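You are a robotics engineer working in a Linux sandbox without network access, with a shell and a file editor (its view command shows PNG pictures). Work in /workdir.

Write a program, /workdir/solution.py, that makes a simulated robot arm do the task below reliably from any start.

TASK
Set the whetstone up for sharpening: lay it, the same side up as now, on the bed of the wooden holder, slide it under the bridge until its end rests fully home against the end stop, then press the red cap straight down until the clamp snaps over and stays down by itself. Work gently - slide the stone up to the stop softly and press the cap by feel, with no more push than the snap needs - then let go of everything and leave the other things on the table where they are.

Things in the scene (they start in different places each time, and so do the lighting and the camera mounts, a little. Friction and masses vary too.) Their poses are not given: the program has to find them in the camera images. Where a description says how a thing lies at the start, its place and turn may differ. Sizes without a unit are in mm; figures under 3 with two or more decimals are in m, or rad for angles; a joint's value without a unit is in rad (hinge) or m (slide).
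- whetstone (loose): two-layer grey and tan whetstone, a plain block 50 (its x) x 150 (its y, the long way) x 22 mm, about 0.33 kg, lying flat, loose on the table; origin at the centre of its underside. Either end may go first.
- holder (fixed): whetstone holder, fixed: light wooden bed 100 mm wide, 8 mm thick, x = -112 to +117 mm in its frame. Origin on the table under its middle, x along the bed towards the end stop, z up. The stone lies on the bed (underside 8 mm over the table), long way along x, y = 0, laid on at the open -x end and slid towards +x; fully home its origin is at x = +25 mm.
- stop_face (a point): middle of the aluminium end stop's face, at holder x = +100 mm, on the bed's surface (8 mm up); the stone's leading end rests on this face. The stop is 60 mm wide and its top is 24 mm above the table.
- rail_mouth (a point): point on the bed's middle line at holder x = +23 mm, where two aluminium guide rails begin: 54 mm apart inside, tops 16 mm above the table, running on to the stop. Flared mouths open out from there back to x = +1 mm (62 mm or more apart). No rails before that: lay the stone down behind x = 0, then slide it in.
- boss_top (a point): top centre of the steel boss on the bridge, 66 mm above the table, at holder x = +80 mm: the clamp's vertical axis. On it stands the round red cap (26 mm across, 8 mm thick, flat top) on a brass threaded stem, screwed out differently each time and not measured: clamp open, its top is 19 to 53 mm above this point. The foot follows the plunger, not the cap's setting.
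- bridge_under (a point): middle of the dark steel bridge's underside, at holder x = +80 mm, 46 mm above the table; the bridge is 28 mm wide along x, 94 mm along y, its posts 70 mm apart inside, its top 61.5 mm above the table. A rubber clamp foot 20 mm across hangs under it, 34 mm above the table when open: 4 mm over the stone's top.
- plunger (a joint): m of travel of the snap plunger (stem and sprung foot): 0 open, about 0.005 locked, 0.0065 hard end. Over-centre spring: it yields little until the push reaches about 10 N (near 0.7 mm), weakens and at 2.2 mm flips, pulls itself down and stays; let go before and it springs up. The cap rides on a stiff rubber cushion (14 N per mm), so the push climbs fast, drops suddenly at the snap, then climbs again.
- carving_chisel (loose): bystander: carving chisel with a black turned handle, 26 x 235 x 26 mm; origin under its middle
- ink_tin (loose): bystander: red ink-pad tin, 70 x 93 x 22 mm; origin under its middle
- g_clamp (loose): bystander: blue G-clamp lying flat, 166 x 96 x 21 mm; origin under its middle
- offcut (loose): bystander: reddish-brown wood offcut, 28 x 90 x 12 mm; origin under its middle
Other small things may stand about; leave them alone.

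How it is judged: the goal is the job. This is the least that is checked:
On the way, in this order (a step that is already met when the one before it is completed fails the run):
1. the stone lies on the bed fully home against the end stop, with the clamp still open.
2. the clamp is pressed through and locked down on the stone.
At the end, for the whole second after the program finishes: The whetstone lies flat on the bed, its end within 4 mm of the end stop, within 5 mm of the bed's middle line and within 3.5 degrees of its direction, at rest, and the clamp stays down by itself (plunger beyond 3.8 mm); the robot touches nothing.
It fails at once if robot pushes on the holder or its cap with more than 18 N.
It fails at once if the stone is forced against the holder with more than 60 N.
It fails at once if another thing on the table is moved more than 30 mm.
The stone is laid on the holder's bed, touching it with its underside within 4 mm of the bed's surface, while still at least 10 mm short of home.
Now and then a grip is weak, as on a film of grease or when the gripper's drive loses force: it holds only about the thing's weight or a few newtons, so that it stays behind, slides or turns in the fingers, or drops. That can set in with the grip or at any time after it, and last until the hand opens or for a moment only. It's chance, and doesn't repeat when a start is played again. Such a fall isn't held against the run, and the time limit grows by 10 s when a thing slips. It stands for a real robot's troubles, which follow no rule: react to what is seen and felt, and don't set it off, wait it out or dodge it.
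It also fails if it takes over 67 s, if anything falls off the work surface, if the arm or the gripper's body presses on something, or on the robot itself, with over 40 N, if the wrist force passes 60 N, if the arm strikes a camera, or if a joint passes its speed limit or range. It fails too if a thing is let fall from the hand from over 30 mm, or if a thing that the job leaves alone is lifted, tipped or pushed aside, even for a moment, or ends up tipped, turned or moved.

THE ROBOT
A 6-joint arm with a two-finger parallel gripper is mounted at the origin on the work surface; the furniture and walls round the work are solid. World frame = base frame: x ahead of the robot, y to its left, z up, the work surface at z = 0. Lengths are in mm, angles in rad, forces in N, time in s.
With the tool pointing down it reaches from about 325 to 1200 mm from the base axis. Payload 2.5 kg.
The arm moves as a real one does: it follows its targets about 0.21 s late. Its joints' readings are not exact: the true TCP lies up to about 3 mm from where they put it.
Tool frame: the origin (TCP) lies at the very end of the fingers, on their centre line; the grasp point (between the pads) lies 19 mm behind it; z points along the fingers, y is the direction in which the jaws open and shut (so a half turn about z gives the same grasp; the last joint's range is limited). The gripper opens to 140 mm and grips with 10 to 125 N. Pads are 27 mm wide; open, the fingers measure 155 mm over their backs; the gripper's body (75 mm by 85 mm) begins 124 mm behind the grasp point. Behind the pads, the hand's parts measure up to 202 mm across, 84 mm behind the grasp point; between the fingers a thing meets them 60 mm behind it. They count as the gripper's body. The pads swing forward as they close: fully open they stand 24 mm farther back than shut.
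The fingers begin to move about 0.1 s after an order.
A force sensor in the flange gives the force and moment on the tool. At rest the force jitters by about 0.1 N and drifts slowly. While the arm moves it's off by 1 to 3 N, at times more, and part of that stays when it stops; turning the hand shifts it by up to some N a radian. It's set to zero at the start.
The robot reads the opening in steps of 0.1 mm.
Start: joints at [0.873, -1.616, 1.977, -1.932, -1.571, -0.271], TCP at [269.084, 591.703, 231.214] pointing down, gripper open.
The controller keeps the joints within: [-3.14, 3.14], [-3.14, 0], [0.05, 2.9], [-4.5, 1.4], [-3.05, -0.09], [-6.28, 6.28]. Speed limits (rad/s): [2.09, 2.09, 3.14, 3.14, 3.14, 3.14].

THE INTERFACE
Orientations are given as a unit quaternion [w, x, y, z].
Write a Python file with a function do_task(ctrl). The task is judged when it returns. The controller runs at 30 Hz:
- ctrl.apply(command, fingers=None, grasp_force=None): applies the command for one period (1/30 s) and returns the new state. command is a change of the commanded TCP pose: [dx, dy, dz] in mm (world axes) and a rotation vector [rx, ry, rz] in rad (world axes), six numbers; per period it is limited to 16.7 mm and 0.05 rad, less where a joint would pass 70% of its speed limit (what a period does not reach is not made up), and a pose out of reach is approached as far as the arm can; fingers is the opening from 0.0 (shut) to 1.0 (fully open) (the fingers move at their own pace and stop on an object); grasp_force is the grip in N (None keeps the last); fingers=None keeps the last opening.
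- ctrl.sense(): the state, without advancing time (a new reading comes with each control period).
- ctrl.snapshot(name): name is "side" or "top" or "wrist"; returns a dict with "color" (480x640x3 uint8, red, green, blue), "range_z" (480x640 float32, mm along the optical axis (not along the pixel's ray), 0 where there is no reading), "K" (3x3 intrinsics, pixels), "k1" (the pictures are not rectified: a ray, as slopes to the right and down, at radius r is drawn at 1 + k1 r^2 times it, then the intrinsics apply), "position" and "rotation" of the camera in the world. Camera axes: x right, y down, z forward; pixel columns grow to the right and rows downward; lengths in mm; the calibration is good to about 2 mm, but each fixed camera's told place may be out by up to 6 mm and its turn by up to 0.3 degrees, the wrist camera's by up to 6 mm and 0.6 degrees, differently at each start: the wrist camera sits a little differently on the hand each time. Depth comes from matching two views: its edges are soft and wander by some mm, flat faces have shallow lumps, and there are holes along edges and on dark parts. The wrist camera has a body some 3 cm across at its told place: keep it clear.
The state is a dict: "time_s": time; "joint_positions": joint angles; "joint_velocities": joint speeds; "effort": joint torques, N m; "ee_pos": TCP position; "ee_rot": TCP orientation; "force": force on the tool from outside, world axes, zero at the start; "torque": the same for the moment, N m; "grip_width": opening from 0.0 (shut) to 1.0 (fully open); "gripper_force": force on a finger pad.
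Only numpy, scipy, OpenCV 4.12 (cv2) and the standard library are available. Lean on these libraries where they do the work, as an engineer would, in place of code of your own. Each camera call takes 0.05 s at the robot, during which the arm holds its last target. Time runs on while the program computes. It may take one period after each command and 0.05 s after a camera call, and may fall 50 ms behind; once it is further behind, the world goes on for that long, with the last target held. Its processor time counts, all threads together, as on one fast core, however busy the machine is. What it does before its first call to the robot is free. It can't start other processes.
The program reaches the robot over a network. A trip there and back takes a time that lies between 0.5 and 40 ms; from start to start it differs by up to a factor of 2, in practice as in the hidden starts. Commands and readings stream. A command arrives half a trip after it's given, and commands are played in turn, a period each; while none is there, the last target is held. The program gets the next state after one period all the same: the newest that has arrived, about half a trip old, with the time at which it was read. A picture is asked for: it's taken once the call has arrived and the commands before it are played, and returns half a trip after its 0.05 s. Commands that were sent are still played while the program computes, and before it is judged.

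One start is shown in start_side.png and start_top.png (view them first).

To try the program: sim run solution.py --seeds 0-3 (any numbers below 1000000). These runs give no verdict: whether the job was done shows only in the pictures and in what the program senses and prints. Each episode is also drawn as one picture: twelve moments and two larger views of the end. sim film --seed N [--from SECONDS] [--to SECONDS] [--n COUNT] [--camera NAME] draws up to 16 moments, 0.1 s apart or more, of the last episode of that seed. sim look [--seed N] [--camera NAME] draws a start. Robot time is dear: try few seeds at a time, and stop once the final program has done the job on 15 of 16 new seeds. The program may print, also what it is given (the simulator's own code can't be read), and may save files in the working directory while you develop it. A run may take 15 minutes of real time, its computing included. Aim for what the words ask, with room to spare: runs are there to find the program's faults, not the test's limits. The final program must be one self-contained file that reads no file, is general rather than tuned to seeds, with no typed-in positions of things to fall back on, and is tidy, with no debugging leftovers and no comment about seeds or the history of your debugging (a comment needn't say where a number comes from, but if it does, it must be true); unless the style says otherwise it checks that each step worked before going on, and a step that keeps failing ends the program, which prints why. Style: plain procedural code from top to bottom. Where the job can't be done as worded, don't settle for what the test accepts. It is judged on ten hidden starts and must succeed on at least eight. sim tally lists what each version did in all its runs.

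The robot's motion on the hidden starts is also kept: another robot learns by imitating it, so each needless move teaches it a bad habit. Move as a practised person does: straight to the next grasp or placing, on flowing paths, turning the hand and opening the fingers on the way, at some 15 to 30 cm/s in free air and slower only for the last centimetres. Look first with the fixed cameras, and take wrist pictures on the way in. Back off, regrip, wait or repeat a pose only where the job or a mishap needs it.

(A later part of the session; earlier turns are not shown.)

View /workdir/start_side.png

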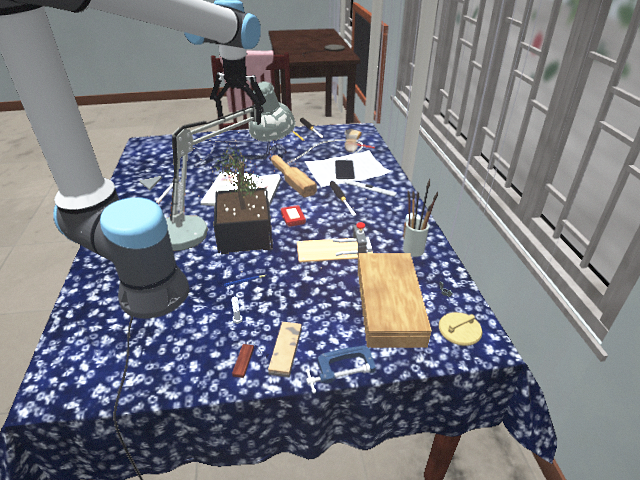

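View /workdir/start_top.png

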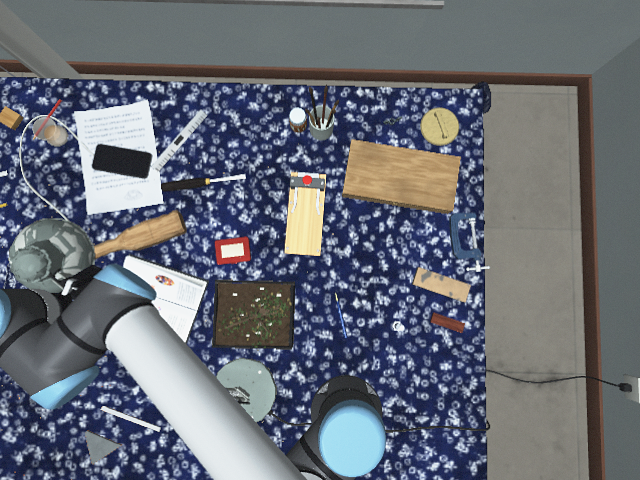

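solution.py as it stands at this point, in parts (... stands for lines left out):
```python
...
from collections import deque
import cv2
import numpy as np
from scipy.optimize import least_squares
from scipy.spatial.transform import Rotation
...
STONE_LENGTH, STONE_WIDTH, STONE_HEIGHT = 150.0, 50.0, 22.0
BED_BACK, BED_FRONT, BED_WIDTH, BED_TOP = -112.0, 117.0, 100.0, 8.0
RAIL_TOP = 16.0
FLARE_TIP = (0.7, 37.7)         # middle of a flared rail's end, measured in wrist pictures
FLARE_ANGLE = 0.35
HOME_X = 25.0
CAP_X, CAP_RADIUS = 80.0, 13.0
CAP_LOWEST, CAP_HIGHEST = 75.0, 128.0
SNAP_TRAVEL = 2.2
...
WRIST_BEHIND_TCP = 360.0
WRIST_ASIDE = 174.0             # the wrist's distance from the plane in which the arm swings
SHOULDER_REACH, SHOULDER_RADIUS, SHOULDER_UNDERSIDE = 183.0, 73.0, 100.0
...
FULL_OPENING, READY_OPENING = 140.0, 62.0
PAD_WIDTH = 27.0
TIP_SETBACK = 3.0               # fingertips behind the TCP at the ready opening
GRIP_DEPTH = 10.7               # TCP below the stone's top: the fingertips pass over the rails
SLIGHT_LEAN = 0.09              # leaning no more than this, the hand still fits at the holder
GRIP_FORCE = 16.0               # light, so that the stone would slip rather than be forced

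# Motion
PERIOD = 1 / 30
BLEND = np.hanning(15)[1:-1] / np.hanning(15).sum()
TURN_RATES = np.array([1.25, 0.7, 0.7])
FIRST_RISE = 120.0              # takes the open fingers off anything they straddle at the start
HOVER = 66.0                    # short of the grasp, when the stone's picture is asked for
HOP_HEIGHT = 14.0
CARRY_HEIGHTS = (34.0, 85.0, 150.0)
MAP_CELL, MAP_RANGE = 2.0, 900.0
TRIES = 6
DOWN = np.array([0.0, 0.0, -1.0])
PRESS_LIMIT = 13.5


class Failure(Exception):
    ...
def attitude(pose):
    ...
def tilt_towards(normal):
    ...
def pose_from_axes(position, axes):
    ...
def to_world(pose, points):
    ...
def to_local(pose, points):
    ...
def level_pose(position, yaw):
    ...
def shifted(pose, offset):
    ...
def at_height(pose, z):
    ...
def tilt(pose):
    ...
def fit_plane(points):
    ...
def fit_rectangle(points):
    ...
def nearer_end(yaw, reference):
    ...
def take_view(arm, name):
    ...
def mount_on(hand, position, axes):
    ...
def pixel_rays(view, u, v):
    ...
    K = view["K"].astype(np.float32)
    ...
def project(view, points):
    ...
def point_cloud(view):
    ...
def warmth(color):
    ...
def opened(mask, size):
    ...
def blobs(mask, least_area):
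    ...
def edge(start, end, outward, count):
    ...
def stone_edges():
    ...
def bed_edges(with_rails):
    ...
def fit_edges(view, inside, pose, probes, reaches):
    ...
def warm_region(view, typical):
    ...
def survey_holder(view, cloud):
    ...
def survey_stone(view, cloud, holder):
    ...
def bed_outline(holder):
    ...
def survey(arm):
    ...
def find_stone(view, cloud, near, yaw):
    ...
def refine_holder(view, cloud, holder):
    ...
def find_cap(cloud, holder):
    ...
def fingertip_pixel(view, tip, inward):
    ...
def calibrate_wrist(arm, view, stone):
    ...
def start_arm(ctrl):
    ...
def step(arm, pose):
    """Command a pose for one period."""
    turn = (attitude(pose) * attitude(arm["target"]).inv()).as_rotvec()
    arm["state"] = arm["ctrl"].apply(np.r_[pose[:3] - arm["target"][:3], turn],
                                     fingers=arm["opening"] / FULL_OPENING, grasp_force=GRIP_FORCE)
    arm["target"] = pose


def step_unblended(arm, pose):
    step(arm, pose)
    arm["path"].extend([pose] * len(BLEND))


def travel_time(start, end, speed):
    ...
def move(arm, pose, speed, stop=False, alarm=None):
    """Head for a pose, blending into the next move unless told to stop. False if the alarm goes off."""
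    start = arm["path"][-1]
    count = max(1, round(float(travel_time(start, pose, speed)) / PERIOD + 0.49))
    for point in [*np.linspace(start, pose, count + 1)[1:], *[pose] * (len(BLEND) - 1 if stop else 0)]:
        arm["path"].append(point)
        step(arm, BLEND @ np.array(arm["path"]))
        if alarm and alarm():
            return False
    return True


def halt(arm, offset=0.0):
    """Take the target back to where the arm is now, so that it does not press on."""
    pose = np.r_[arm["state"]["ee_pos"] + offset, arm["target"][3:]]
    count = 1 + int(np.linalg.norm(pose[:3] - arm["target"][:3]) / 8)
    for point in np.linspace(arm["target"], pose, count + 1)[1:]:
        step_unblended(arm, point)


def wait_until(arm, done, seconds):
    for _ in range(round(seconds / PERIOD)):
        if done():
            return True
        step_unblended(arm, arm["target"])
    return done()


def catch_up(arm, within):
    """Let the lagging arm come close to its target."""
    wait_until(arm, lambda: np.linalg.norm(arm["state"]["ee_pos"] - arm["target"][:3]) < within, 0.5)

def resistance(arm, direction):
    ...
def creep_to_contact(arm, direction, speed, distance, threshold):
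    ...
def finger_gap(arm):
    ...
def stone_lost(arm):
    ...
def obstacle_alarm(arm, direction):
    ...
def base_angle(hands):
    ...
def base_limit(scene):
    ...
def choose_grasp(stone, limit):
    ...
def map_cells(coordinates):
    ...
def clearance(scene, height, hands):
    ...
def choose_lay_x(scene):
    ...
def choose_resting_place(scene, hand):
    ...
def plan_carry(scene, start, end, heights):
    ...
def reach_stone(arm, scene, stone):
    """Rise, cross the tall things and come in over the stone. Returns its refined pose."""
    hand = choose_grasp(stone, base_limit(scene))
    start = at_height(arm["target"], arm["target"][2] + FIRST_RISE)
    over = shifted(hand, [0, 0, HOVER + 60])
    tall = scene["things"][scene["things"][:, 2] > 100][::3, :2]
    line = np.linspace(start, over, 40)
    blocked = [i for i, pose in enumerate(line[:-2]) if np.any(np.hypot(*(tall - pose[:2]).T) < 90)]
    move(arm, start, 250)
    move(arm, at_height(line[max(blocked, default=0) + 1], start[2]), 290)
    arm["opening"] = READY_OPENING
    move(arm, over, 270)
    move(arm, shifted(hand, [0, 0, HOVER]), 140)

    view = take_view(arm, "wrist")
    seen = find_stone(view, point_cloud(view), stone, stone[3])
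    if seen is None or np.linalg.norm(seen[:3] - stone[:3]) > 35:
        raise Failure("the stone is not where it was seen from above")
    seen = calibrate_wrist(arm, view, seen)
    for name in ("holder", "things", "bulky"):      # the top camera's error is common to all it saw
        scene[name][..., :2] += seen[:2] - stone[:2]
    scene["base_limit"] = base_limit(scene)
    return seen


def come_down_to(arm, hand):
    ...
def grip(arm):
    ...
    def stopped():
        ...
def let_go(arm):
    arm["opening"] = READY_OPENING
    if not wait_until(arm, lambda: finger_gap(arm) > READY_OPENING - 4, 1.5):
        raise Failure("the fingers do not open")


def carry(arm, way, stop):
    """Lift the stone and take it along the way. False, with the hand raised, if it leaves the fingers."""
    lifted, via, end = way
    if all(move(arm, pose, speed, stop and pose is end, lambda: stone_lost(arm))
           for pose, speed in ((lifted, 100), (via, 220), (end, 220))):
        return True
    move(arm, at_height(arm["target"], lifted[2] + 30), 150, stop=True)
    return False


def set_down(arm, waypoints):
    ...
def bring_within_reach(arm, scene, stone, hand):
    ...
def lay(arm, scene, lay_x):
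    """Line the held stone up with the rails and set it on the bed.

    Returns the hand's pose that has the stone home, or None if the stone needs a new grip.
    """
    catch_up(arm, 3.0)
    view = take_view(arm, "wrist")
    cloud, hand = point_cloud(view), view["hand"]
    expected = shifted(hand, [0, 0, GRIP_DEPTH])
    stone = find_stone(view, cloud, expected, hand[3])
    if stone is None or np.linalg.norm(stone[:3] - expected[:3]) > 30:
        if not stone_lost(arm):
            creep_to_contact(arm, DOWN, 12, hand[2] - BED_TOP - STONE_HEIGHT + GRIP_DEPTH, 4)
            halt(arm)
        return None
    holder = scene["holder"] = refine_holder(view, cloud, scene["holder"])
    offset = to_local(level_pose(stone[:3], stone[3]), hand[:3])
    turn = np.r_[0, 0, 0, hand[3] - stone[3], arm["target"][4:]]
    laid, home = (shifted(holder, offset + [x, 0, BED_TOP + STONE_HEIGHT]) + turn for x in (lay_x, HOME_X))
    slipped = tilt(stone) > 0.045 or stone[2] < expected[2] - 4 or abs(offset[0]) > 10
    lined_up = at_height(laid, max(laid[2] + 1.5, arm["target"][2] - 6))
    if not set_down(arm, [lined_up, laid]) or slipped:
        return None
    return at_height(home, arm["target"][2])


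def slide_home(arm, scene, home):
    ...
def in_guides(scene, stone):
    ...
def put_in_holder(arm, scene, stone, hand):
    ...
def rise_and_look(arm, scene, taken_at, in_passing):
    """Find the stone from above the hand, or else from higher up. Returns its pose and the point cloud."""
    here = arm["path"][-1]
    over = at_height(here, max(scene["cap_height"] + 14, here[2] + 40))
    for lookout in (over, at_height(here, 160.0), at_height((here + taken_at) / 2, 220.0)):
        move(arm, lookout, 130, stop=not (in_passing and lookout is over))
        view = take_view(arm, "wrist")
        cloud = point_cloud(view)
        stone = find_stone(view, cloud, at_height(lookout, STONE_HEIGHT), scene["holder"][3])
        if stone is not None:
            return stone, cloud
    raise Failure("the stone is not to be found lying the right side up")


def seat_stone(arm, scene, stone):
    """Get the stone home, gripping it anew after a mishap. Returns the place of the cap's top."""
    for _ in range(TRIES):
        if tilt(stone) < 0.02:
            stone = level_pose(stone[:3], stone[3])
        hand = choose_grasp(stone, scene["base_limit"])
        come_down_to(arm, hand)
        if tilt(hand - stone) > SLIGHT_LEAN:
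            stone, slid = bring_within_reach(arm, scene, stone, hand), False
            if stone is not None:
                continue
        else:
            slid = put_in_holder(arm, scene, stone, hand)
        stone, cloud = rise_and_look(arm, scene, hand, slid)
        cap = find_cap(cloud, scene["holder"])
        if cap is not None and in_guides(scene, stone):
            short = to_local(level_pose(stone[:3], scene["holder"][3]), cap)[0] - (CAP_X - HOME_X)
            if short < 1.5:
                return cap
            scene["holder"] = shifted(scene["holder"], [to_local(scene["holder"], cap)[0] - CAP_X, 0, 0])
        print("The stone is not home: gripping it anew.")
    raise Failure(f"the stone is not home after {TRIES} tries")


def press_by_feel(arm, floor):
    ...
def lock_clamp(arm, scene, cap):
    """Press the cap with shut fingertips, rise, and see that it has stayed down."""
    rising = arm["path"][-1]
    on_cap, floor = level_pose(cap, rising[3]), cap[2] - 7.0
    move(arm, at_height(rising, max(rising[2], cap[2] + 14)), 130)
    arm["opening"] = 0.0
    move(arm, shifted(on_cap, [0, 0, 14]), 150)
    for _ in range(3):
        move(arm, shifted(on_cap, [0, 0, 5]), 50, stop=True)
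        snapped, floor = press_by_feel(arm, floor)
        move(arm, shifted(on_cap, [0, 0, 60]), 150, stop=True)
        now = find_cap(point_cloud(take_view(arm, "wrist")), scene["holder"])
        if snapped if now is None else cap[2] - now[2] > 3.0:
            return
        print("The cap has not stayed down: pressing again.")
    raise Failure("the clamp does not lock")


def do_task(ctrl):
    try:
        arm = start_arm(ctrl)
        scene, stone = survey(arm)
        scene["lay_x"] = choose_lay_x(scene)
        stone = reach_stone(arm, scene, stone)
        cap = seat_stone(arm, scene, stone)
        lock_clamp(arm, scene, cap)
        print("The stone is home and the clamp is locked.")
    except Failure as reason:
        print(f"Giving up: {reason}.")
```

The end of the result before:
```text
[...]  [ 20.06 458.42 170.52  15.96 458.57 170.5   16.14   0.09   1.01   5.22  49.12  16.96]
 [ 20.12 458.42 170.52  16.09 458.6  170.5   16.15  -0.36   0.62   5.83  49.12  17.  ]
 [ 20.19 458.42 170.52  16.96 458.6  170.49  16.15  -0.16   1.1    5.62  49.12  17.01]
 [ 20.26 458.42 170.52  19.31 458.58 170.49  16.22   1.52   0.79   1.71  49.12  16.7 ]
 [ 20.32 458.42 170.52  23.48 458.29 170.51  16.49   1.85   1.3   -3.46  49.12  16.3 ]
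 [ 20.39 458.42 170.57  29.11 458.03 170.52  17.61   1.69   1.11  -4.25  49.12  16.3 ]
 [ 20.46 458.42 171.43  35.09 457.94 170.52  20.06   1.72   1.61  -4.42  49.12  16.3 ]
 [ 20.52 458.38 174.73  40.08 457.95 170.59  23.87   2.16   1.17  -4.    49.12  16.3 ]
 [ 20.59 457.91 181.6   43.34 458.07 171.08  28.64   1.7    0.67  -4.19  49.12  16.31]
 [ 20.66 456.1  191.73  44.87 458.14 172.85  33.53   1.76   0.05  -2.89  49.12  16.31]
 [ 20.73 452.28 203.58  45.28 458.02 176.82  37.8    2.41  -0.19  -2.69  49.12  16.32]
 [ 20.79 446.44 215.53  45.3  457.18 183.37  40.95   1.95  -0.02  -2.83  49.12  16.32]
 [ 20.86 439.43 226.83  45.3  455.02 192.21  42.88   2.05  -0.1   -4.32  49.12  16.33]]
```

```bash
cd /workdir; python3 - <<'E'
s=open('solution.py').read()
def rep(a,b):
    global s
    assert s.count(a)==1,a
    s=s.replace(a,b)
rep('TRIES = 6','TRIES = 8')
rep('HOP_HEIGHT = 14.0\n','LOOKOUT_HEIGHT = 80.0\nHOP_HEIGHT = 14.0\n')
rep('''    move(arm, at_height(arm["target"], lifted[2] + 30), 150, stop=True)
''','''    arm["opening"] = READY_OPENING
    move(arm, at_height(arm["target"], max(lifted[2], LOOKOUT_HEIGHT)), 150)
''')
rep('False, with the hand raised, if it leaves','False, with the hand open and rising, if it leaves')
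rep('''    wait_until(arm, lambda: finger_gap(arm) > READY''' if False else '''def wait_until(arm, done, seconds):
    for _ in range(round(seconds / PERIOD)):
        if done():
            return True
        step_unblended(arm, arm["target"])
''','''def wait_until(arm, done, seconds):
    """Finish the move under way and stay there until done, or for so long at the most."""
    for _ in range(round(seconds / PERIOD)):
        if done():
            return True
        blend_in(arm, arm["path"][-1])
''')
rep('''        arm["path"].append(point)
        step(arm, BLEND @ np.array(arm["path"]))
''','''        blend_in(arm, point)
''')
rep('''def step_unblended(''','''def blend_in(arm, point):
    """Command a running mean of the path's latest points, which rounds its corners."""
    arm["path"].append(point)
    step(arm, BLEND @ np.array(arm["path"]))


def step_unblended(''')
rep('''    over = at_height(here, max(scene["cap_height"] + 14, here[2] + 40))
''','''    over = at_height(here, max(here[2], scene["cap_height"] + 14 if in_passing else LOOKOUT_HEIGHT))
    yaw = (3 * scene["holder"][3] + here[3]) / 4
''')
rep('at_height(lookout, STONE_HEIGHT), scene["holder"][3])','at_height(lookout, STONE_HEIGHT), yaw)')
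rep('abs(offset[0]) > 10','abs(offset[0]) > 6')
rep('''            if short < 1.5:
''','''            if short < 1.5:
                print(f"The stone is home: {short:+.1f} mm from the stop, as seen.")
''')
rep('''        if snapped if now is None else cap[2] - now[2] > 3.0:
            return
''','''        if now is not None and cap[2] - now[2] > 3.0:
            print(f"The clamp is locked: its cap stays {cap[2] - now[2]:.1f} mm down.")
            return
        if now is None and snapped:
            print("The clamp was felt to snap, but its cap is not to be seen.")
            return
''')
rep('''        print("The stone is home and the clamp is locked.")
''','')
open('solution.py','w').write(s)
E
cat solution.py; awk 'length>120' solution.py
```

```text
"""Lay the whetstone in its holder, slide it home and snap the clamp shut.

Lengths are in mm, angles in rad, forces in N. A pose is [x, y, z, yaw, tilt x, tilt y]:
turned by yaw, then tilted about a level axis. The hand's pose is that of the TCP, with z
back up the hand and x towards its camera.
The stone's pose is that of the middle of its top face, with x the long way.
"""
from collections import deque

import cv2
import numpy as np
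from scipy.optimize import least_squares
from scipy.spatial.transform import Rotation

# Stone and holder, in the holder's frame
STONE_LENGTH, STONE_WIDTH, STONE_HEIGHT = 150.0, 50.0, 22.0
BED_BACK, BED_FRONT, BED_WIDTH, BED_TOP = -112.0, 117.0, 100.0, 8.0
RAIL_TOP = 16.0
FLARE_TIP = (0.7, 37.7)         # middle of a flared rail's end, measured in wrist pictures
FLARE_ANGLE = 0.35
HOME_X = 25.0
CAP_X, CAP_RADIUS = 80.0, 13.0
CAP_LOWEST, CAP_HIGHEST = 75.0, 128.0
SNAP_TRAVEL = 2.2

# Arm
WRIST_BEHIND_TCP = 360.0
WRIST_ASIDE = 174.0             # the wrist's distance from the plane in which the arm swings
SHOULDER_REACH, SHOULDER_RADIUS, SHOULDER_UNDERSIDE = 183.0, 73.0, 100.0

# Hand
FULL_OPENING, READY_OPENING = 140.0, 62.0
PAD_WIDTH = 27.0
TIP_SETBACK = 3.0               # fingertips behind the TCP at the ready opening
GRIP_DEPTH = 10.7               # TCP below the stone's top: the fingertips pass over the rails
SLIGHT_LEAN = 0.09              # leaning no more than this, the hand still fits at the holder
GRIP_FORCE = 16.0               # light, so that the stone would slip rather than be forced

# Motion
PERIOD = 1 / 30
BLEND = np.hanning(15)[1:-1] / np.hanning(15).sum()
TURN_RATES = np.array([1.25, 0.7, 0.7])
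FIRST_RISE = 120.0              # takes the open fingers off anything they straddle at the start
HOVER = 66.0                    # short of the grasp, when the stone's picture is asked for
LOOKOUT_HEIGHT = 80.0
HOP_HEIGHT = 14.0
CARRY_HEIGHTS = (34.0, 85.0, 150.0)
MAP_CELL, MAP_RANGE = 2.0, 900.0
TRIES = 8
DOWN = np.array([0.0, 0.0, -1.0])
PRESS_LIMIT = 13.5


class Failure(Exception):
    """The job cannot go on."""


# ---------------------------------------------------------------- geometry

def attitude(pose):
    return Rotation.from_rotvec([pose[4], pose[5], 0.0]) * Rotation.from_rotvec([0.0, 0.0, pose[3]])


def tilt_towards(normal):
    """The tilt that takes the vertical to this direction."""
    return Rotation.align_vectors(normal, [0, 0, 1])[0].as_rotvec()[:2]


def pose_from_axes(position, axes):
    lean = tilt_towards(axes[:, 2])
    x = Rotation.from_rotvec([*-lean, 0.0]).apply(axes[:, 0])
    return np.r_[position, np.arctan2(x[1], x[0]), lean]


def to_world(pose, points):
    return np.asarray(points) @ attitude(pose).as_matrix().T + pose[:3]


def to_local(pose, points):
    return (np.asarray(points) - pose[:3]) @ attitude(pose).as_matrix()


def level_pose(position, yaw):
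    return np.r_[position, yaw, 0.0, 0.0]


def shifted(pose, offset):
    """The pose moved by an offset along its own axes."""
    return np.r_[to_world(pose, offset), pose[3:]]


def at_height(pose, z):
    return np.r_[pose[:2], z, pose[3:]]


def tilt(pose):
    return np.hypot(pose[4], pose[5])


def fit_plane(points):
    """Centre and upward normal of a flat patch."""
    centre = points.mean(axis=0)
    normal = np.linalg.eigh(np.cov(points.T))[1][:, 0]
    return centre, normal * np.sign(normal[2])


def fit_rectangle(points):
    """Centre, length, width and yaw of the smallest rectangle round the points, seen from above."""
    centre, (length, width), degrees = cv2.minAreaRect(points[:, :2].astype(np.float32))
    if length < width:
        length, width, degrees = width, length, degrees + 90
    return np.array(centre), length, width, np.radians(degrees)


def nearer_end(yaw, reference):
    """Of yaw and its opposite, the one nearer to the reference."""
    return reference + (yaw - reference + np.pi / 2) % np.pi - np.pi / 2


# ---------------------------------------------------------------- pictures

def take_view(arm, name):
    """A picture and its camera's pose; a wrist picture also tells where the hand was."""
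    shot = arm["ctrl"].snapshot(name)
    view = {"color": shot["color"], "depth": cv2.medianBlur(shot["range_z"], 5),
            "K": np.asarray(shot["K"]), "k1": shot["k1"], "position": np.array(shot["position"]),
            "axes": Rotation.from_quat(shot["rotation"], scalar_first=True).as_matrix()}
    if name == "wrist" and "mount" in arm:
        (told_place, told_axes), (place, axes) = arm["told_mount"], arm["mount"]
        hand_axes = view["axes"] @ told_axes.T
        hand = pose_from_axes(view["position"] - hand_axes @ told_place, hand_axes)
        view.update(hand=hand, position=to_world(hand, place), axes=hand_axes @ axes)
    return view


def mount_on(hand, position, axes):
    """A camera's place and axes in the hand's frame."""
    return to_local(hand, position), attitude(hand).as_matrix().T @ axes


def pixel_rays(view, u, v):
    """Slopes to the right and down of the rays through the pixels."""
    K = view["K"].astype(np.float32)
    right, down = (u - K[0, 2]) / K[0, 0], (v - K[1, 2]) / K[1, 1]
    stretch = 1 + np.float32(view["k1"]) * (right ** 2 + down ** 2)
    return right / stretch, down / stretch


def project(view, points):
    """Pixels at which world points are drawn."""
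    local = (points - view["position"]) @ view["axes"]
    slopes = local[..., :2] / local[..., 2:]
    slopes *= 1 + view["k1"] * (slopes ** 2).sum(axis=-1, keepdims=True)
    return (slopes * view["K"].diagonal()[:2] + view["K"][:2, 2]).astype(np.float32)


def point_cloud(view):
    """The world point of each pixel, NaN where there is no depth."""
    depth = np.where(view["depth"] > 0, view["depth"], np.float32(np.nan))
    v, u = np.ogrid[:depth.shape[0], :depth.shape[1]]
    right, down = pixel_rays(view, u.astype(np.float32), v.astype(np.float32))
    local = cv2.merge([right * depth, down * depth, depth])
    return cv2.transform(local, np.c_[view["axes"], view["position"]])


def warmth(color):
    """Red minus blue: high on wood and the stone, low on cloth and metal."""
    return color[..., 0].astype(np.float32) - color[..., 2]


def opened(mask, size):
    """The mask without its parts narrower than so many pixels."""
    return cv2.morphologyEx(mask.astype(np.uint8), cv2.MORPH_OPEN, np.ones((size, size))) > 0


def blobs(mask, least_area):
    """Masks of the connected regions."""
    count, labels, stats, _ = cv2.connectedComponentsWithStats(mask.astype(np.uint8), connectivity=4)
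    return [labels == i for i in range(1, count) if stats[i, cv2.CC_STAT_AREA] >= least_area]


def edge(start, end, outward, count):
    """Probes [x, y, z, outward x, y, z] along a straight edge."""
    return np.c_[np.linspace(start, end, count), np.tile([*outward, 0.0], (count, 1))]


def stone_edges():
    x, y = STONE_LENGTH / 2, STONE_WIDTH / 2
    return np.vstack([edge((6 - x, s * y, 0), (x - 6, s * y, 0), (0, s), 36) for s in (1, -1)]
                     + [edge((s * x, 6 - y, 0), (s * x, y - 6, 0), (s, 0), 14) for s in (1, -1)])


def bed_edges(with_rails):
    y = BED_WIDTH / 2
    probes = [edge((BED_BACK, 4 - y, BED_TOP), (BED_BACK, y - 4, BED_TOP), (-1, 0), 20)]
    for s in (1, -1):
        probes.append(edge((BED_BACK + 5, s * y, BED_TOP), (BED_FRONT - 5, s * y, BED_TOP), (0, s), 56))
        if with_rails:
            tip = np.array([FLARE_TIP[0], s * FLARE_TIP[1], RAIL_TOP])
            along = (np.cos(FLARE_ANGLE), -s * np.sin(FLARE_ANGLE))
            across = 1.2 * np.array([-along[1], along[0], 0.0])
            probes.append(edge(tip - across, tip + across, along, 5))
    return np.vstack(probes)


def fit_edges(view, inside, pose, probes, reaches):
    """Slide and turn a pose in its plane until its edges lie on those of a region.

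    inside is an image: 1 in the region, 0 outside, NaN where hidden. Each pass searches as far
    to either side as its reach. Returns the pose and how many probes agree with it at the
    ends, on the left and on the right.
    """
    points, outward = probes[:, :3], probes[:, 3:]
    slopes = np.c_[outward[:, :2], points[:, 0] * outward[:, 1] - points[:, 1] * outward[:, 0]]
    for reach in reaches:
        lines = points[:, None] + np.linspace(-reach, reach, 41)[:, None] * outward[:, None]
        profiles = cv2.remap(inside, project(view, to_world(pose, lines)), None, cv2.INTER_LINEAR,
                             borderValue=np.nan)
        offsets = (2 * profiles.mean(axis=1) - 1) * reach
        seen = np.isfinite(offsets) & (profiles[:, 0] > 0.8) & (profiles[:, -1] < 0.2)
        # Three weak extra rows keep the pose as it is in any direction that no edge fixes.
        rows = np.vstack([slopes[seen], np.diag([0.03, 0.03, 2.0])])
        wanted = np.r_[offsets[seen], np.zeros(3)]
        change = least_squares(lambda c: rows @ c - wanted, np.linalg.lstsq(rows, wanted)[0],
                               jac=lambda c: rows.copy(), loss="soft_l1", f_scale=0.4,
                               x_scale=[1, 1, 0.02], max_nfev=12).x
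        pose = shifted(pose, [change[0], change[1], 0.0]) + [0, 0, 0, change[2], 0, 0]
    agree = seen & (np.abs(slopes @ change - offsets) < 2.0)
    sides = (np.abs(outward[:, 0]) > 0.5, outward[:, 1] > 0.5, outward[:, 1] < -0.5)
    return pose, np.array([np.sum(agree & side) for side in sides])


def warm_region(view, typical):
    """Soft mask of what is at least half as warm as the typical value."""
    return np.clip(2 * warmth(view["color"]) / np.float32(typical) - 0.5, 0, 1)


# ---------------------------------------------------------------- the overhead survey

def survey_holder(view, cloud):
    """The holder's pose and its cap's height: a raised red disc at the end of a wooden bed."""
    color, height, warm = view["color"].astype(np.int16), cloud[..., 2], warmth(view["color"])
    red = color[..., 0] - color[..., 1:].max(axis=2) > 70
    beds = blobs((warm > 25) & (height > -5) & (height < BED_TOP + 9), 800)
    found = []
    for cap in blobs(red & (height > CAP_LOWEST - 15) & (height < CAP_HIGHEST), 25):
        cap_xy = cloud[cap][:, :2].mean(axis=0)
        for bed in beds:
            axis = cap_xy - cloud[bed][:, :2].mean(axis=0)
            if not 60 < np.linalg.norm(axis) < 140:
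                continue
            pose = shifted(level_pose([*cap_xy, 0.0], np.arctan2(axis[1], axis[0])), [-CAP_X, 0, 0])
            pose, support = fit_edges(view, warm_region(view, np.median(warm[bed])), pose,
                                      bed_edges(False), (12, 6, 6))
            found.append((support.min(), pose, np.percentile(height[cap], 85)))
    support, pose, cap_height = max(found, key=lambda f: f[0], default=(0, None, None))
    if support < 8:
        raise Failure("the holder is not to be seen from above")
    return pose, cap_height


def survey_stone(view, cloud, holder):
    """The stone's pose: a tan rectangle of the right size and height."""
    height, warm = cloud[..., 2], warmth(view["color"])
    mask = (warm > -5) & (np.abs(height - STONE_HEIGHT) < 9)
    found = []
    for blob in blobs(opened(mask, 3), 400):
        centre, length, width, yaw = fit_rectangle(cloud[blob])
        pose = level_pose([*centre, STONE_HEIGHT], nearer_end(yaw, holder[3]))
        found.append((abs(length - STONE_LENGTH) + 2 * abs(width - STONE_WIDTH), pose, np.median(warm[blob])))
    misfit, pose, typical = min(found, key=lambda f: f[0], default=(np.inf, None, None))
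    if misfit > 50:
        raise Failure("the stone is not to be seen from above")
    return fit_edges(view, warm_region(view, typical), pose, stone_edges(), (10, 6))[0]


def bed_outline(holder):
    return to_world(holder, bed_edges(False)[:, :3] + [0, 0, RAIL_TOP - BED_TOP])


def survey(arm):
    """The scene and the stone's pose, from the top camera."""
    view = take_view(arm, "top")
    cloud = point_cloud(view)
    height = cloud[..., 2]
    table = np.median(height[np.abs(height) < 15])
    view["position"][2] -= table
    height -= table
    holder, cap_height = survey_holder(view, cloud)
    stone = survey_stone(view, cloud, holder)
    things = cloud[opened((height > HOP_HEIGHT - 4) & (height < 400), 3)]
    is_stone = np.all(np.abs(to_local(stone, things)) < [STONE_LENGTH / 2 + 6, STONE_WIDTH / 2 + 6, 14], axis=1)
    # Depth edges are soft, so a thing's outline lies well below its top; foliage leaves holes within it.
    raised = (height > 0.65 * SHOULDER_UNDERSIDE) & (height < 300)
    bulky = [cloud[blob & raised] for blob in blobs(opened(raised | np.isnan(height), 7), 1500)
             if np.sum(height[blob] > SHOULDER_UNDERSIDE) > 500]
    scene = {"holder": holder, "cap_height": cap_height,
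             "things": np.vstack([things[~is_stone], bed_outline(holder)]),
             "bulky": np.vstack([np.empty((0, 3)), *bulky])}
    return scene, stone


# ---------------------------------------------------------------- the wrist camera

def find_stone(view, cloud, near, yaw):
    """Pose of the stone's tan face nearest to a place, or None. One end may be hidden."""
    points, color = cloud[::3, ::3], view["color"][::3, ::3]
    height = np.nan_to_num(points[..., 2], nan=-100.0)
    flat = cv2.morphologyEx(height, cv2.MORPH_GRADIENT, np.ones((3, 3))) < 3.0
    close_by = np.hypot(points[..., 0] - near[0], points[..., 1] - near[1]) < 260
    mask = flat & close_by & (height > BED_TOP + 4) & (warmth(color) > -22)
    patches = sorted(blobs(mask, 200), key=lambda b: np.linalg.norm(points[b].mean(axis=0) - near[:3]))
    for patch in patches:
        middle, length, width, long_way = fit_rectangle(points[patch])
        red, green, blue = np.median(color[patch], axis=0)
        if not (35 < width < 56 and 55 < length < 160 and red > blue + 10 and green > 0.6 * red):
            continue
        centre, normal = fit_plane(points[patch])
        pose = np.r_[middle, centre[2] - (middle - centre[:2]) @ normal[:2] / normal[2],
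                     nearer_end(long_way, yaw), tilt_towards(normal)]
        above = cv2.transform(cloud, np.r_[normal, -normal @ centre][None])
        inside = np.nan_to_num(np.clip(1.5 + above / 7, 0, 1), nan=0.5)
        inside[above > 5] = np.nan
        probes = stone_edges()
        facing = np.sum((to_local(pose, view["position"]) - probes[:, :3]) * probes[:, 3:], axis=1) > 0
        probes[facing, 2] = -7                  # a side in view is counted as inside down to this depth
        probes[:, :3] -= 0.7 * probes[:, 3:]    # soft depth edges make the face look this much smaller
        missing = (STONE_LENGTH - 4 - length) / 2
        fits = [fit_edges(view, inside, shifted(pose, [x, 0, 0]), probes, (7, 3.5))
                for x in ((0,) if missing < 3 else (missing, -missing))]
        pose, support = max(fits, key=lambda fit: fit[1].min())
        if support.min() >= 4:
            return pose
    return None


def refine_holder(view, cloud, holder):
    """The holder's pose from the bed's edges and the rails' ends."""
< truncated lines 339-538 >
...e shoulder striking something")
    return hands[np.argmin(cost)]


def map_cells(coordinates):
    return np.clip((coordinates + MAP_RANGE) / MAP_CELL, 0, 2 * MAP_RANGE / MAP_CELL - 1).astype(int)


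def clearance(scene, height, hands):
    """Room round the fingers and the stone, held at this height, for each hand pose."""
    things = scene["things"]
    cells = map_cells(things[(things[:, 2] > height - 4) & (things[:, 2] < height + 120), :2])
    free = np.ones([int(2 * MAP_RANGE / MAP_CELL)] * 2, np.uint8)
    free[cells[:, 0], cells[:, 1]] = 0
    distances = cv2.distanceTransform(free, cv2.DIST_L2, 5)
    x, y = STONE_LENGTH / 2, STONE_WIDTH / 2
    outline = np.r_[np.linspace(-x, x, 9) + 1j * y, np.linspace(-x, x, 9) - 1j * y,
                    np.linspace(-y, y, 5)[1:-1] * 1j + x, np.linspace(-y, y, 5)[1:-1] * 1j - x, 48j, -48j]
    points = (hands[..., 0] + 1j * hands[..., 1])[..., None] + np.exp(1j * hands[..., 3:4]) * outline
    return distances[map_cells(points.real), map_cells(points.imag)].min(axis=-1) * MAP_CELL


def choose_lay_x(scene):
    """Where to lay the stone: behind the rails, or no farther in than a thing behind the bed demands."""
    places = np.arange(-STONE_LENGTH / 2 - 3, -35.0)
    room = clearance(scene, CARRY_HEIGHTS[0], np.array([shifted(scene["holder"], [x, 0, 0]) for x in places]))
    if room.max() < 5:
        raise Failure("there is no room to lay the stone on the bed")
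    lay_x = places[np.argmax(room >= 5)]
    if lay_x > -STONE_LENGTH / 2:
        print(f"Something stands behind the bed: laying the stone with its end at x = {lay_x + STONE_LENGTH / 2:.0f}.")
    return lay_x


def choose_resting_place(scene, hand):
    """The handiest free place on the table at which the stone can be taken with the hand upright."""
    steps = np.stack(np.meshgrid(*[np.arange(-300, 301, 10.0)] * 2), axis=-1).reshape(-1, 2)
    places = level_pose(hand[:3], hand[3]) + np.c_[steps, np.zeros((len(steps), 4))]
    usable = (base_angle(places) > scene["base_limit"] + 0.025) & (clearance(scene, HOP_HEIGHT, places) > 15)
    if not usable.any():
        raise Failure("there is no free place to bring the stone within reach")
    cost = np.hypot(*steps.T) + 0.5 * np.hypot(*(places[:, :2] - scene["holder"][:2]).T)
    return np.r_[places[np.argmin(np.where(usable, cost, np.inf)), :2], hand[2:]]


def plan_carry(scene, start, end, heights):
    """The lowest clear way between two hand poses: over the start, on the way and over the end."""
    share, turned, aside = (g.reshape(-1, 1) for g in np.meshgrid(
        [0.2, 0.35, 0.5, 0.65, 0.8], [0, 0.2, 0.35, 0.5, 0.65, 0.8, 1], [-50, -25, 0, 12, 25, 45]))
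    forward = np.r_[attitude(scene["holder"]).apply([1, 0, 0]), 0, 0, 0]
    vias = start + (end - start) * np.hstack([share] * 3 + [turned] * 3) + aside * forward
    ways = np.concatenate([np.linspace(start, vias, 14), np.linspace(vias, end, 14)])
    seconds = travel_time(start, vias, 220) + travel_time(vias, end, 220)
    detour = np.abs(aside[:, 0]) / 200 + np.abs(share - turned)[:, 0] / 10
    for height in heights:
        room = clearance(scene, height, ways)
        safe = (room.min(axis=0) >= min(4, room[0, 0], room[-1, 0])) & (base_angle(vias) >= scene["base_limit"])
        if safe.any():
            cost = seconds + detour + (np.clip(16 - room, 0, None) ** 2).mean(axis=0) / 15
            via = vias[np.argmin(np.where(safe, cost, np.inf))]
            z = max(height + STONE_HEIGHT - GRIP_DEPTH, start[2] + 10)
            return [at_height(pose, z) for pose in (start, via, end)]
    raise Failure("there is no clear way to carry the stone")


# ---------------------------------------------------------------- the steps of the job

def reach_stone(arm, scene, stone):
    """Rise, cross the tall things and come in over the stone. Returns its refined pose."""
    hand = choose_grasp(stone, base_limit(scene))
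    start = at_height(arm["target"], arm["target"][2] + FIRST_RISE)
    over = shifted(hand, [0, 0, HOVER + 60])
    tall = scene["things"][scene["things"][:, 2] > 100][::3, :2]
    line = np.linspace(start, over, 40)
    blocked = [i for i, pose in enumerate(line[:-2]) if np.any(np.hypot(*(tall - pose[:2]).T) < 90)]
    move(arm, start, 250)
    move(arm, at_height(line[max(blocked, default=0) + 1], start[2]), 290)
    arm["opening"] = READY_OPENING
    move(arm, over, 270)
    move(arm, shifted(hand, [0, 0, HOVER]), 140)

    view = take_view(arm, "wrist")
    seen = find_stone(view, point_cloud(view), stone, stone[3])
    if seen is None or np.linalg.norm(seen[:3] - stone[:3]) > 35:
        raise Failure("the stone is not where it was seen from above")
    seen = calibrate_wrist(arm, view, seen)
    for name in ("holder", "things", "bulky"):      # the top camera's error is common to all it saw
        scene[name][..., :2] += seen[:2] - stone[:2]
    scene["base_limit"] = base_limit(scene)
    return seen


def come_down_to(arm, hand):
    """Bring the open fingers down on either side of the stone, unless they are there already."""
    here = arm["path"][-1]
    above = shifted(hand, [0, 0, 40])
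    if np.abs(to_local(hand, here[:3])).max() > 5 or abs(here[3] - hand[3]) > 0.1:
        if here[2] < above[2]:
            move(arm, at_height(here, above[2]), 140)
        elif np.linalg.norm(here[:2] - above[:2]) > 40:
            move(arm, at_height(above, min(here[2], 130.0)), 200)
        move(arm, above, 140)
    move(arm, hand, 90, stop=True)
    catch_up(arm, 1.0)


def grip(arm):
    """Close on the stone. False if it is not between the pads."""
    arm["opening"] = 0.0
    gaps = deque(maxlen=3)

    def stopped():
        gaps.append(finger_gap(arm))
        return len(gaps) == 3 and np.ptp(gaps) < 0.5 and gaps[-1] < READY_OPENING - 4

    return wait_until(arm, stopped, 1.0) and not stone_lost(arm)


def let_go(arm):
    arm["opening"] = READY_OPENING
    if not wait_until(arm, lambda: finger_gap(arm) > READY_OPENING - 4, 1.5):
        raise Failure("the fingers do not open")


def carry(arm, way, stop):
    """Lift the stone and take it along the way. False, with the hand open and rising, if it leaves the fingers."""
    lifted, via, end = way
    if all(move(arm, pose, speed, stop and pose is end, lambda: stone_lost(arm))
           for pose, speed in ((lifted, 100), (via, 220), (end, 220))):
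        return True
    arm["opening"] = READY_OPENING
    move(arm, at_height(arm["target"], max(lifted[2], LOOKOUT_HEIGHT)), 150)
    return False


def set_down(arm, waypoints):
    """Lower the stone to the last pose, creeping at the end. False if it is not felt to land there."""
    alarm = obstacle_alarm(arm, DOWN)
    *before, last = waypoints
    landed = (all(move(arm, pose, 35, alarm=alarm) for pose in before)
              and move(arm, at_height(last, last[2] + 1.5), 60, stop=True, alarm=alarm)
              and creep_to_contact(arm, DOWN, 3.5, 4.0, 2.0) is not None)
    halt(arm)
    return landed and not stone_lost(arm)


def bring_within_reach(arm, scene, stone, hand):
    """With the hand leaning, move the stone to where it can be taken upright, and straighten the hand.

    Returns the stone's new pose, or None if it has to be searched for.
    """
    place = choose_resting_place(scene, hand)
    place[2] += STONE_HEIGHT - stone[2]
    way = plan_carry(scene, hand, place, (HOP_HEIGHT, *CARRY_HEIGHTS))
    moved = grip(arm) and carry(arm, way, stop=False) and set_down(arm, [place])
    let_go(arm)
    if not moved:
        return None
    move(arm, level_pose(place[:3], place[3]), 100)
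    view = take_view(arm, "wrist")
    stone = find_stone(view, point_cloud(view), place, place[3])
    if stone is None or tilt(stone) > 0.03 or abs(stone[2] - STONE_HEIGHT) > 6:
        return None
    return calibrate_wrist(arm, view, stone)


def lay(arm, scene, lay_x):
    """Line the held stone up with the rails and set it on the bed.

    Returns the hand's pose that has the stone home, or None if the stone needs a new grip.
    """
    catch_up(arm, 3.0)
    view = take_view(arm, "wrist")
    cloud, hand = point_cloud(view), view["hand"]
    expected = shifted(hand, [0, 0, GRIP_DEPTH])
    stone = find_stone(view, cloud, expected, hand[3])
    if stone is None or np.linalg.norm(stone[:3] - expected[:3]) > 30:
        if not stone_lost(arm):
            creep_to_contact(arm, DOWN, 12, hand[2] - BED_TOP - STONE_HEIGHT + GRIP_DEPTH, 4)
            halt(arm)
        return None
    holder = scene["holder"] = refine_holder(view, cloud, scene["holder"])
    offset = to_local(level_pose(stone[:3], stone[3]), hand[:3])
    turn = np.r_[0, 0, 0, hand[3] - stone[3], arm["target"][4:]]
    laid, home = (shifted(holder, offset + [x, 0, BED_TOP + STONE_HEIGHT]) + turn for x in (lay_x, HOME_X))
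    slipped = tilt(stone) > 0.045 or stone[2] < expected[2] - 4 or abs(offset[0]) > 6
    lined_up = at_height(laid, max(laid[2] + 1.5, arm["target"][2] - 6))
    if not set_down(arm, [lined_up, laid]) or slipped:
        return None
    return at_height(home, arm["target"][2])


def slide_home(arm, scene, home):
    """Slide the stone along the bed, creeping at the last, until it is felt to meet something."""
    forward = attitude(scene["holder"]).apply([1, 0, 0])
    alarm = obstacle_alarm(arm, forward)
    for short, speed, stop in ((9.0, 90, False), (2.0, 25, True)):
        pose = home - np.r_[short * forward, 0, 0, 0]
        if (pose - arm["path"][-1])[:3] @ forward > 0 and not move(arm, pose, speed, stop, alarm):
            break
    else:
        creep_to_contact(arm, forward, 3.0, 6.0, 2.5)
    halt(arm)


def in_guides(scene, stone):
    """Whether the stone lies flat on the bed, headed between the rails."""
    front = to_local(scene["holder"], to_world(stone, [STONE_LENGTH / 2, 0, 0]))
    return (abs(front[2] - BED_TOP - STONE_HEIGHT) < 3 and tilt(stone) < 0.03 and front[0] > -15
            and abs(front[1]) < 4 and abs(stone[3] - scene["holder"][3]) < 0.06)


def put_in_holder(arm, scene, stone, hand):
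    """Take the stone, lay it on the bed, slide it home and let go. False after a mishap on the way."""
    if in_guides(scene, stone):
        lay_x = to_local(scene["holder"], stone[:3])[0]
        arrived = grip(arm)
    else:
        lay_x = scene["lay_x"]
        over_bed = shifted(scene["holder"], [lay_x, 0, hand[2]])
        over_bed[4:] = Rotation.from_euler("z", over_bed[3] - hand[3]).apply([*(hand - stone)[4:], 0])[:2]
        way = plan_carry(scene, hand, over_bed, CARRY_HEIGHTS)
        arrived = grip(arm) and carry(arm, way, stop=True)
    home = lay(arm, scene, lay_x) if arrived else None
    if home is not None:
        slide_home(arm, scene, home)
    let_go(arm)
    return home is not None


def rise_and_look(arm, scene, taken_at, in_passing):
    """Find the stone from above the hand, or else from higher up. Returns its pose and the point cloud."""
    here = arm["path"][-1]
    over = at_height(here, max(here[2], scene["cap_height"] + 14 if in_passing else LOOKOUT_HEIGHT))
    yaw = (3 * scene["holder"][3] + here[3]) / 4
    for lookout in (over, at_height(here, 160.0), at_height((here + taken_at) / 2, 220.0)):
        move(arm, lookout, 130, stop=not (in_passing and lookout is over))
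        view = take_view(arm, "wrist")
        cloud = point_cloud(view)
        stone = find_stone(view, cloud, at_height(lookout, STONE_HEIGHT), yaw)
        if stone is not None:
            return stone, cloud
    raise Failure("the stone is not to be found lying the right side up")


def seat_stone(arm, scene, stone):
    """Get the stone home, gripping it anew after a mishap. Returns the place of the cap's top."""
    for _ in range(TRIES):
        if tilt(stone) < 0.02:
            stone = level_pose(stone[:3], stone[3])
        hand = choose_grasp(stone, scene["base_limit"])
        come_down_to(arm, hand)
        if tilt(hand - stone) > SLIGHT_LEAN:
            stone, slid = bring_within_reach(arm, scene, stone, hand), False
            if stone is not None:
                continue
        else:
            slid = put_in_holder(arm, scene, stone, hand)
        stone, cloud = rise_and_look(arm, scene, hand, slid)
        cap = find_cap(cloud, scene["holder"])
        if cap is not None and in_guides(scene, stone):
            short = to_local(level_pose(stone[:3], scene["holder"][3]), cap)[0] - (CAP_X - HOME_X)
            if short < 1.5:
                print(f"The stone is home: {short:+.1f} mm from the stop, as seen.")
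                return cap
            scene["holder"] = shifted(scene["holder"], [to_local(scene["holder"], cap)[0] - CAP_X, 0, 0])
        print("The stone is not home: gripping it anew.")
    raise Failure(f"the stone is not home after {TRIES} tries")


def press_by_feel(arm, floor):
    """Press down, not below the floor, until the push drops away.

    Returns whether it did, and a floor for another try that stays short of a cap already locked.
    """
    level = creep_to_contact(arm, DOWN, 6.0, arm["target"][2] - floor, 2.0)
    if level is None:
        return False, floor
    touch, peak = arm["state"]["ee_pos"][2], 0.0
    floor = touch - 3.7
    while arm["target"][2] > floor:
        push = resistance(arm, DOWN) - level
        peak = max(peak, push)
        if push > PRESS_LIMIT:
            break
        if peak > 3.0 and push < 0.2 * peak and touch - arm["state"]["ee_pos"][2] > SNAP_TRAVEL:
            return True, floor
        step_unblended(arm, arm["target"] + np.r_[DOWN * 2.5 * PERIOD, 0, 0, 0])
    halt(arm, -DOWN)
    return False, floor


def lock_clamp(arm, scene, cap):
    """Press the cap with shut fingertips, rise, and see that it has stayed down."""
    rising = arm["path"][-1]
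    on_cap, floor = level_pose(cap, rising[3]), cap[2] - 7.0
    move(arm, at_height(rising, max(rising[2], cap[2] + 14)), 130)
    arm["opening"] = 0.0
    move(arm, shifted(on_cap, [0, 0, 14]), 150)
    for _ in range(3):
        move(arm, shifted(on_cap, [0, 0, 5]), 50, stop=True)
        snapped, floor = press_by_feel(arm, floor)
        move(arm, shifted(on_cap, [0, 0, 60]), 150, stop=True)
        now = find_cap(point_cloud(take_view(arm, "wrist")), scene["holder"])
        if now is not None and cap[2] - now[2] > 3.0:
            print(f"The clamp is locked: its cap stays {cap[2] - now[2]:.1f} mm down.")
            return
        if now is None and snapped:
            print("The clamp was felt to snap, but its cap is not to be seen.")
            return
        print("The cap has not stayed down: pressing again.")
    raise Failure("the clamp does not lock")


def do_task(ctrl):
    try:
        arm = start_arm(ctrl)
        scene, stone = survey(arm)
        scene["lay_x"] = choose_lay_x(scene)
        stone = reach_stone(arm, scene, stone)
        cap = seat_stone(arm, scene, stone)
        lock_clamp(arm, scene, cap)
    except Failure as reason:
        print(f"Giving up: {reason}.")
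```

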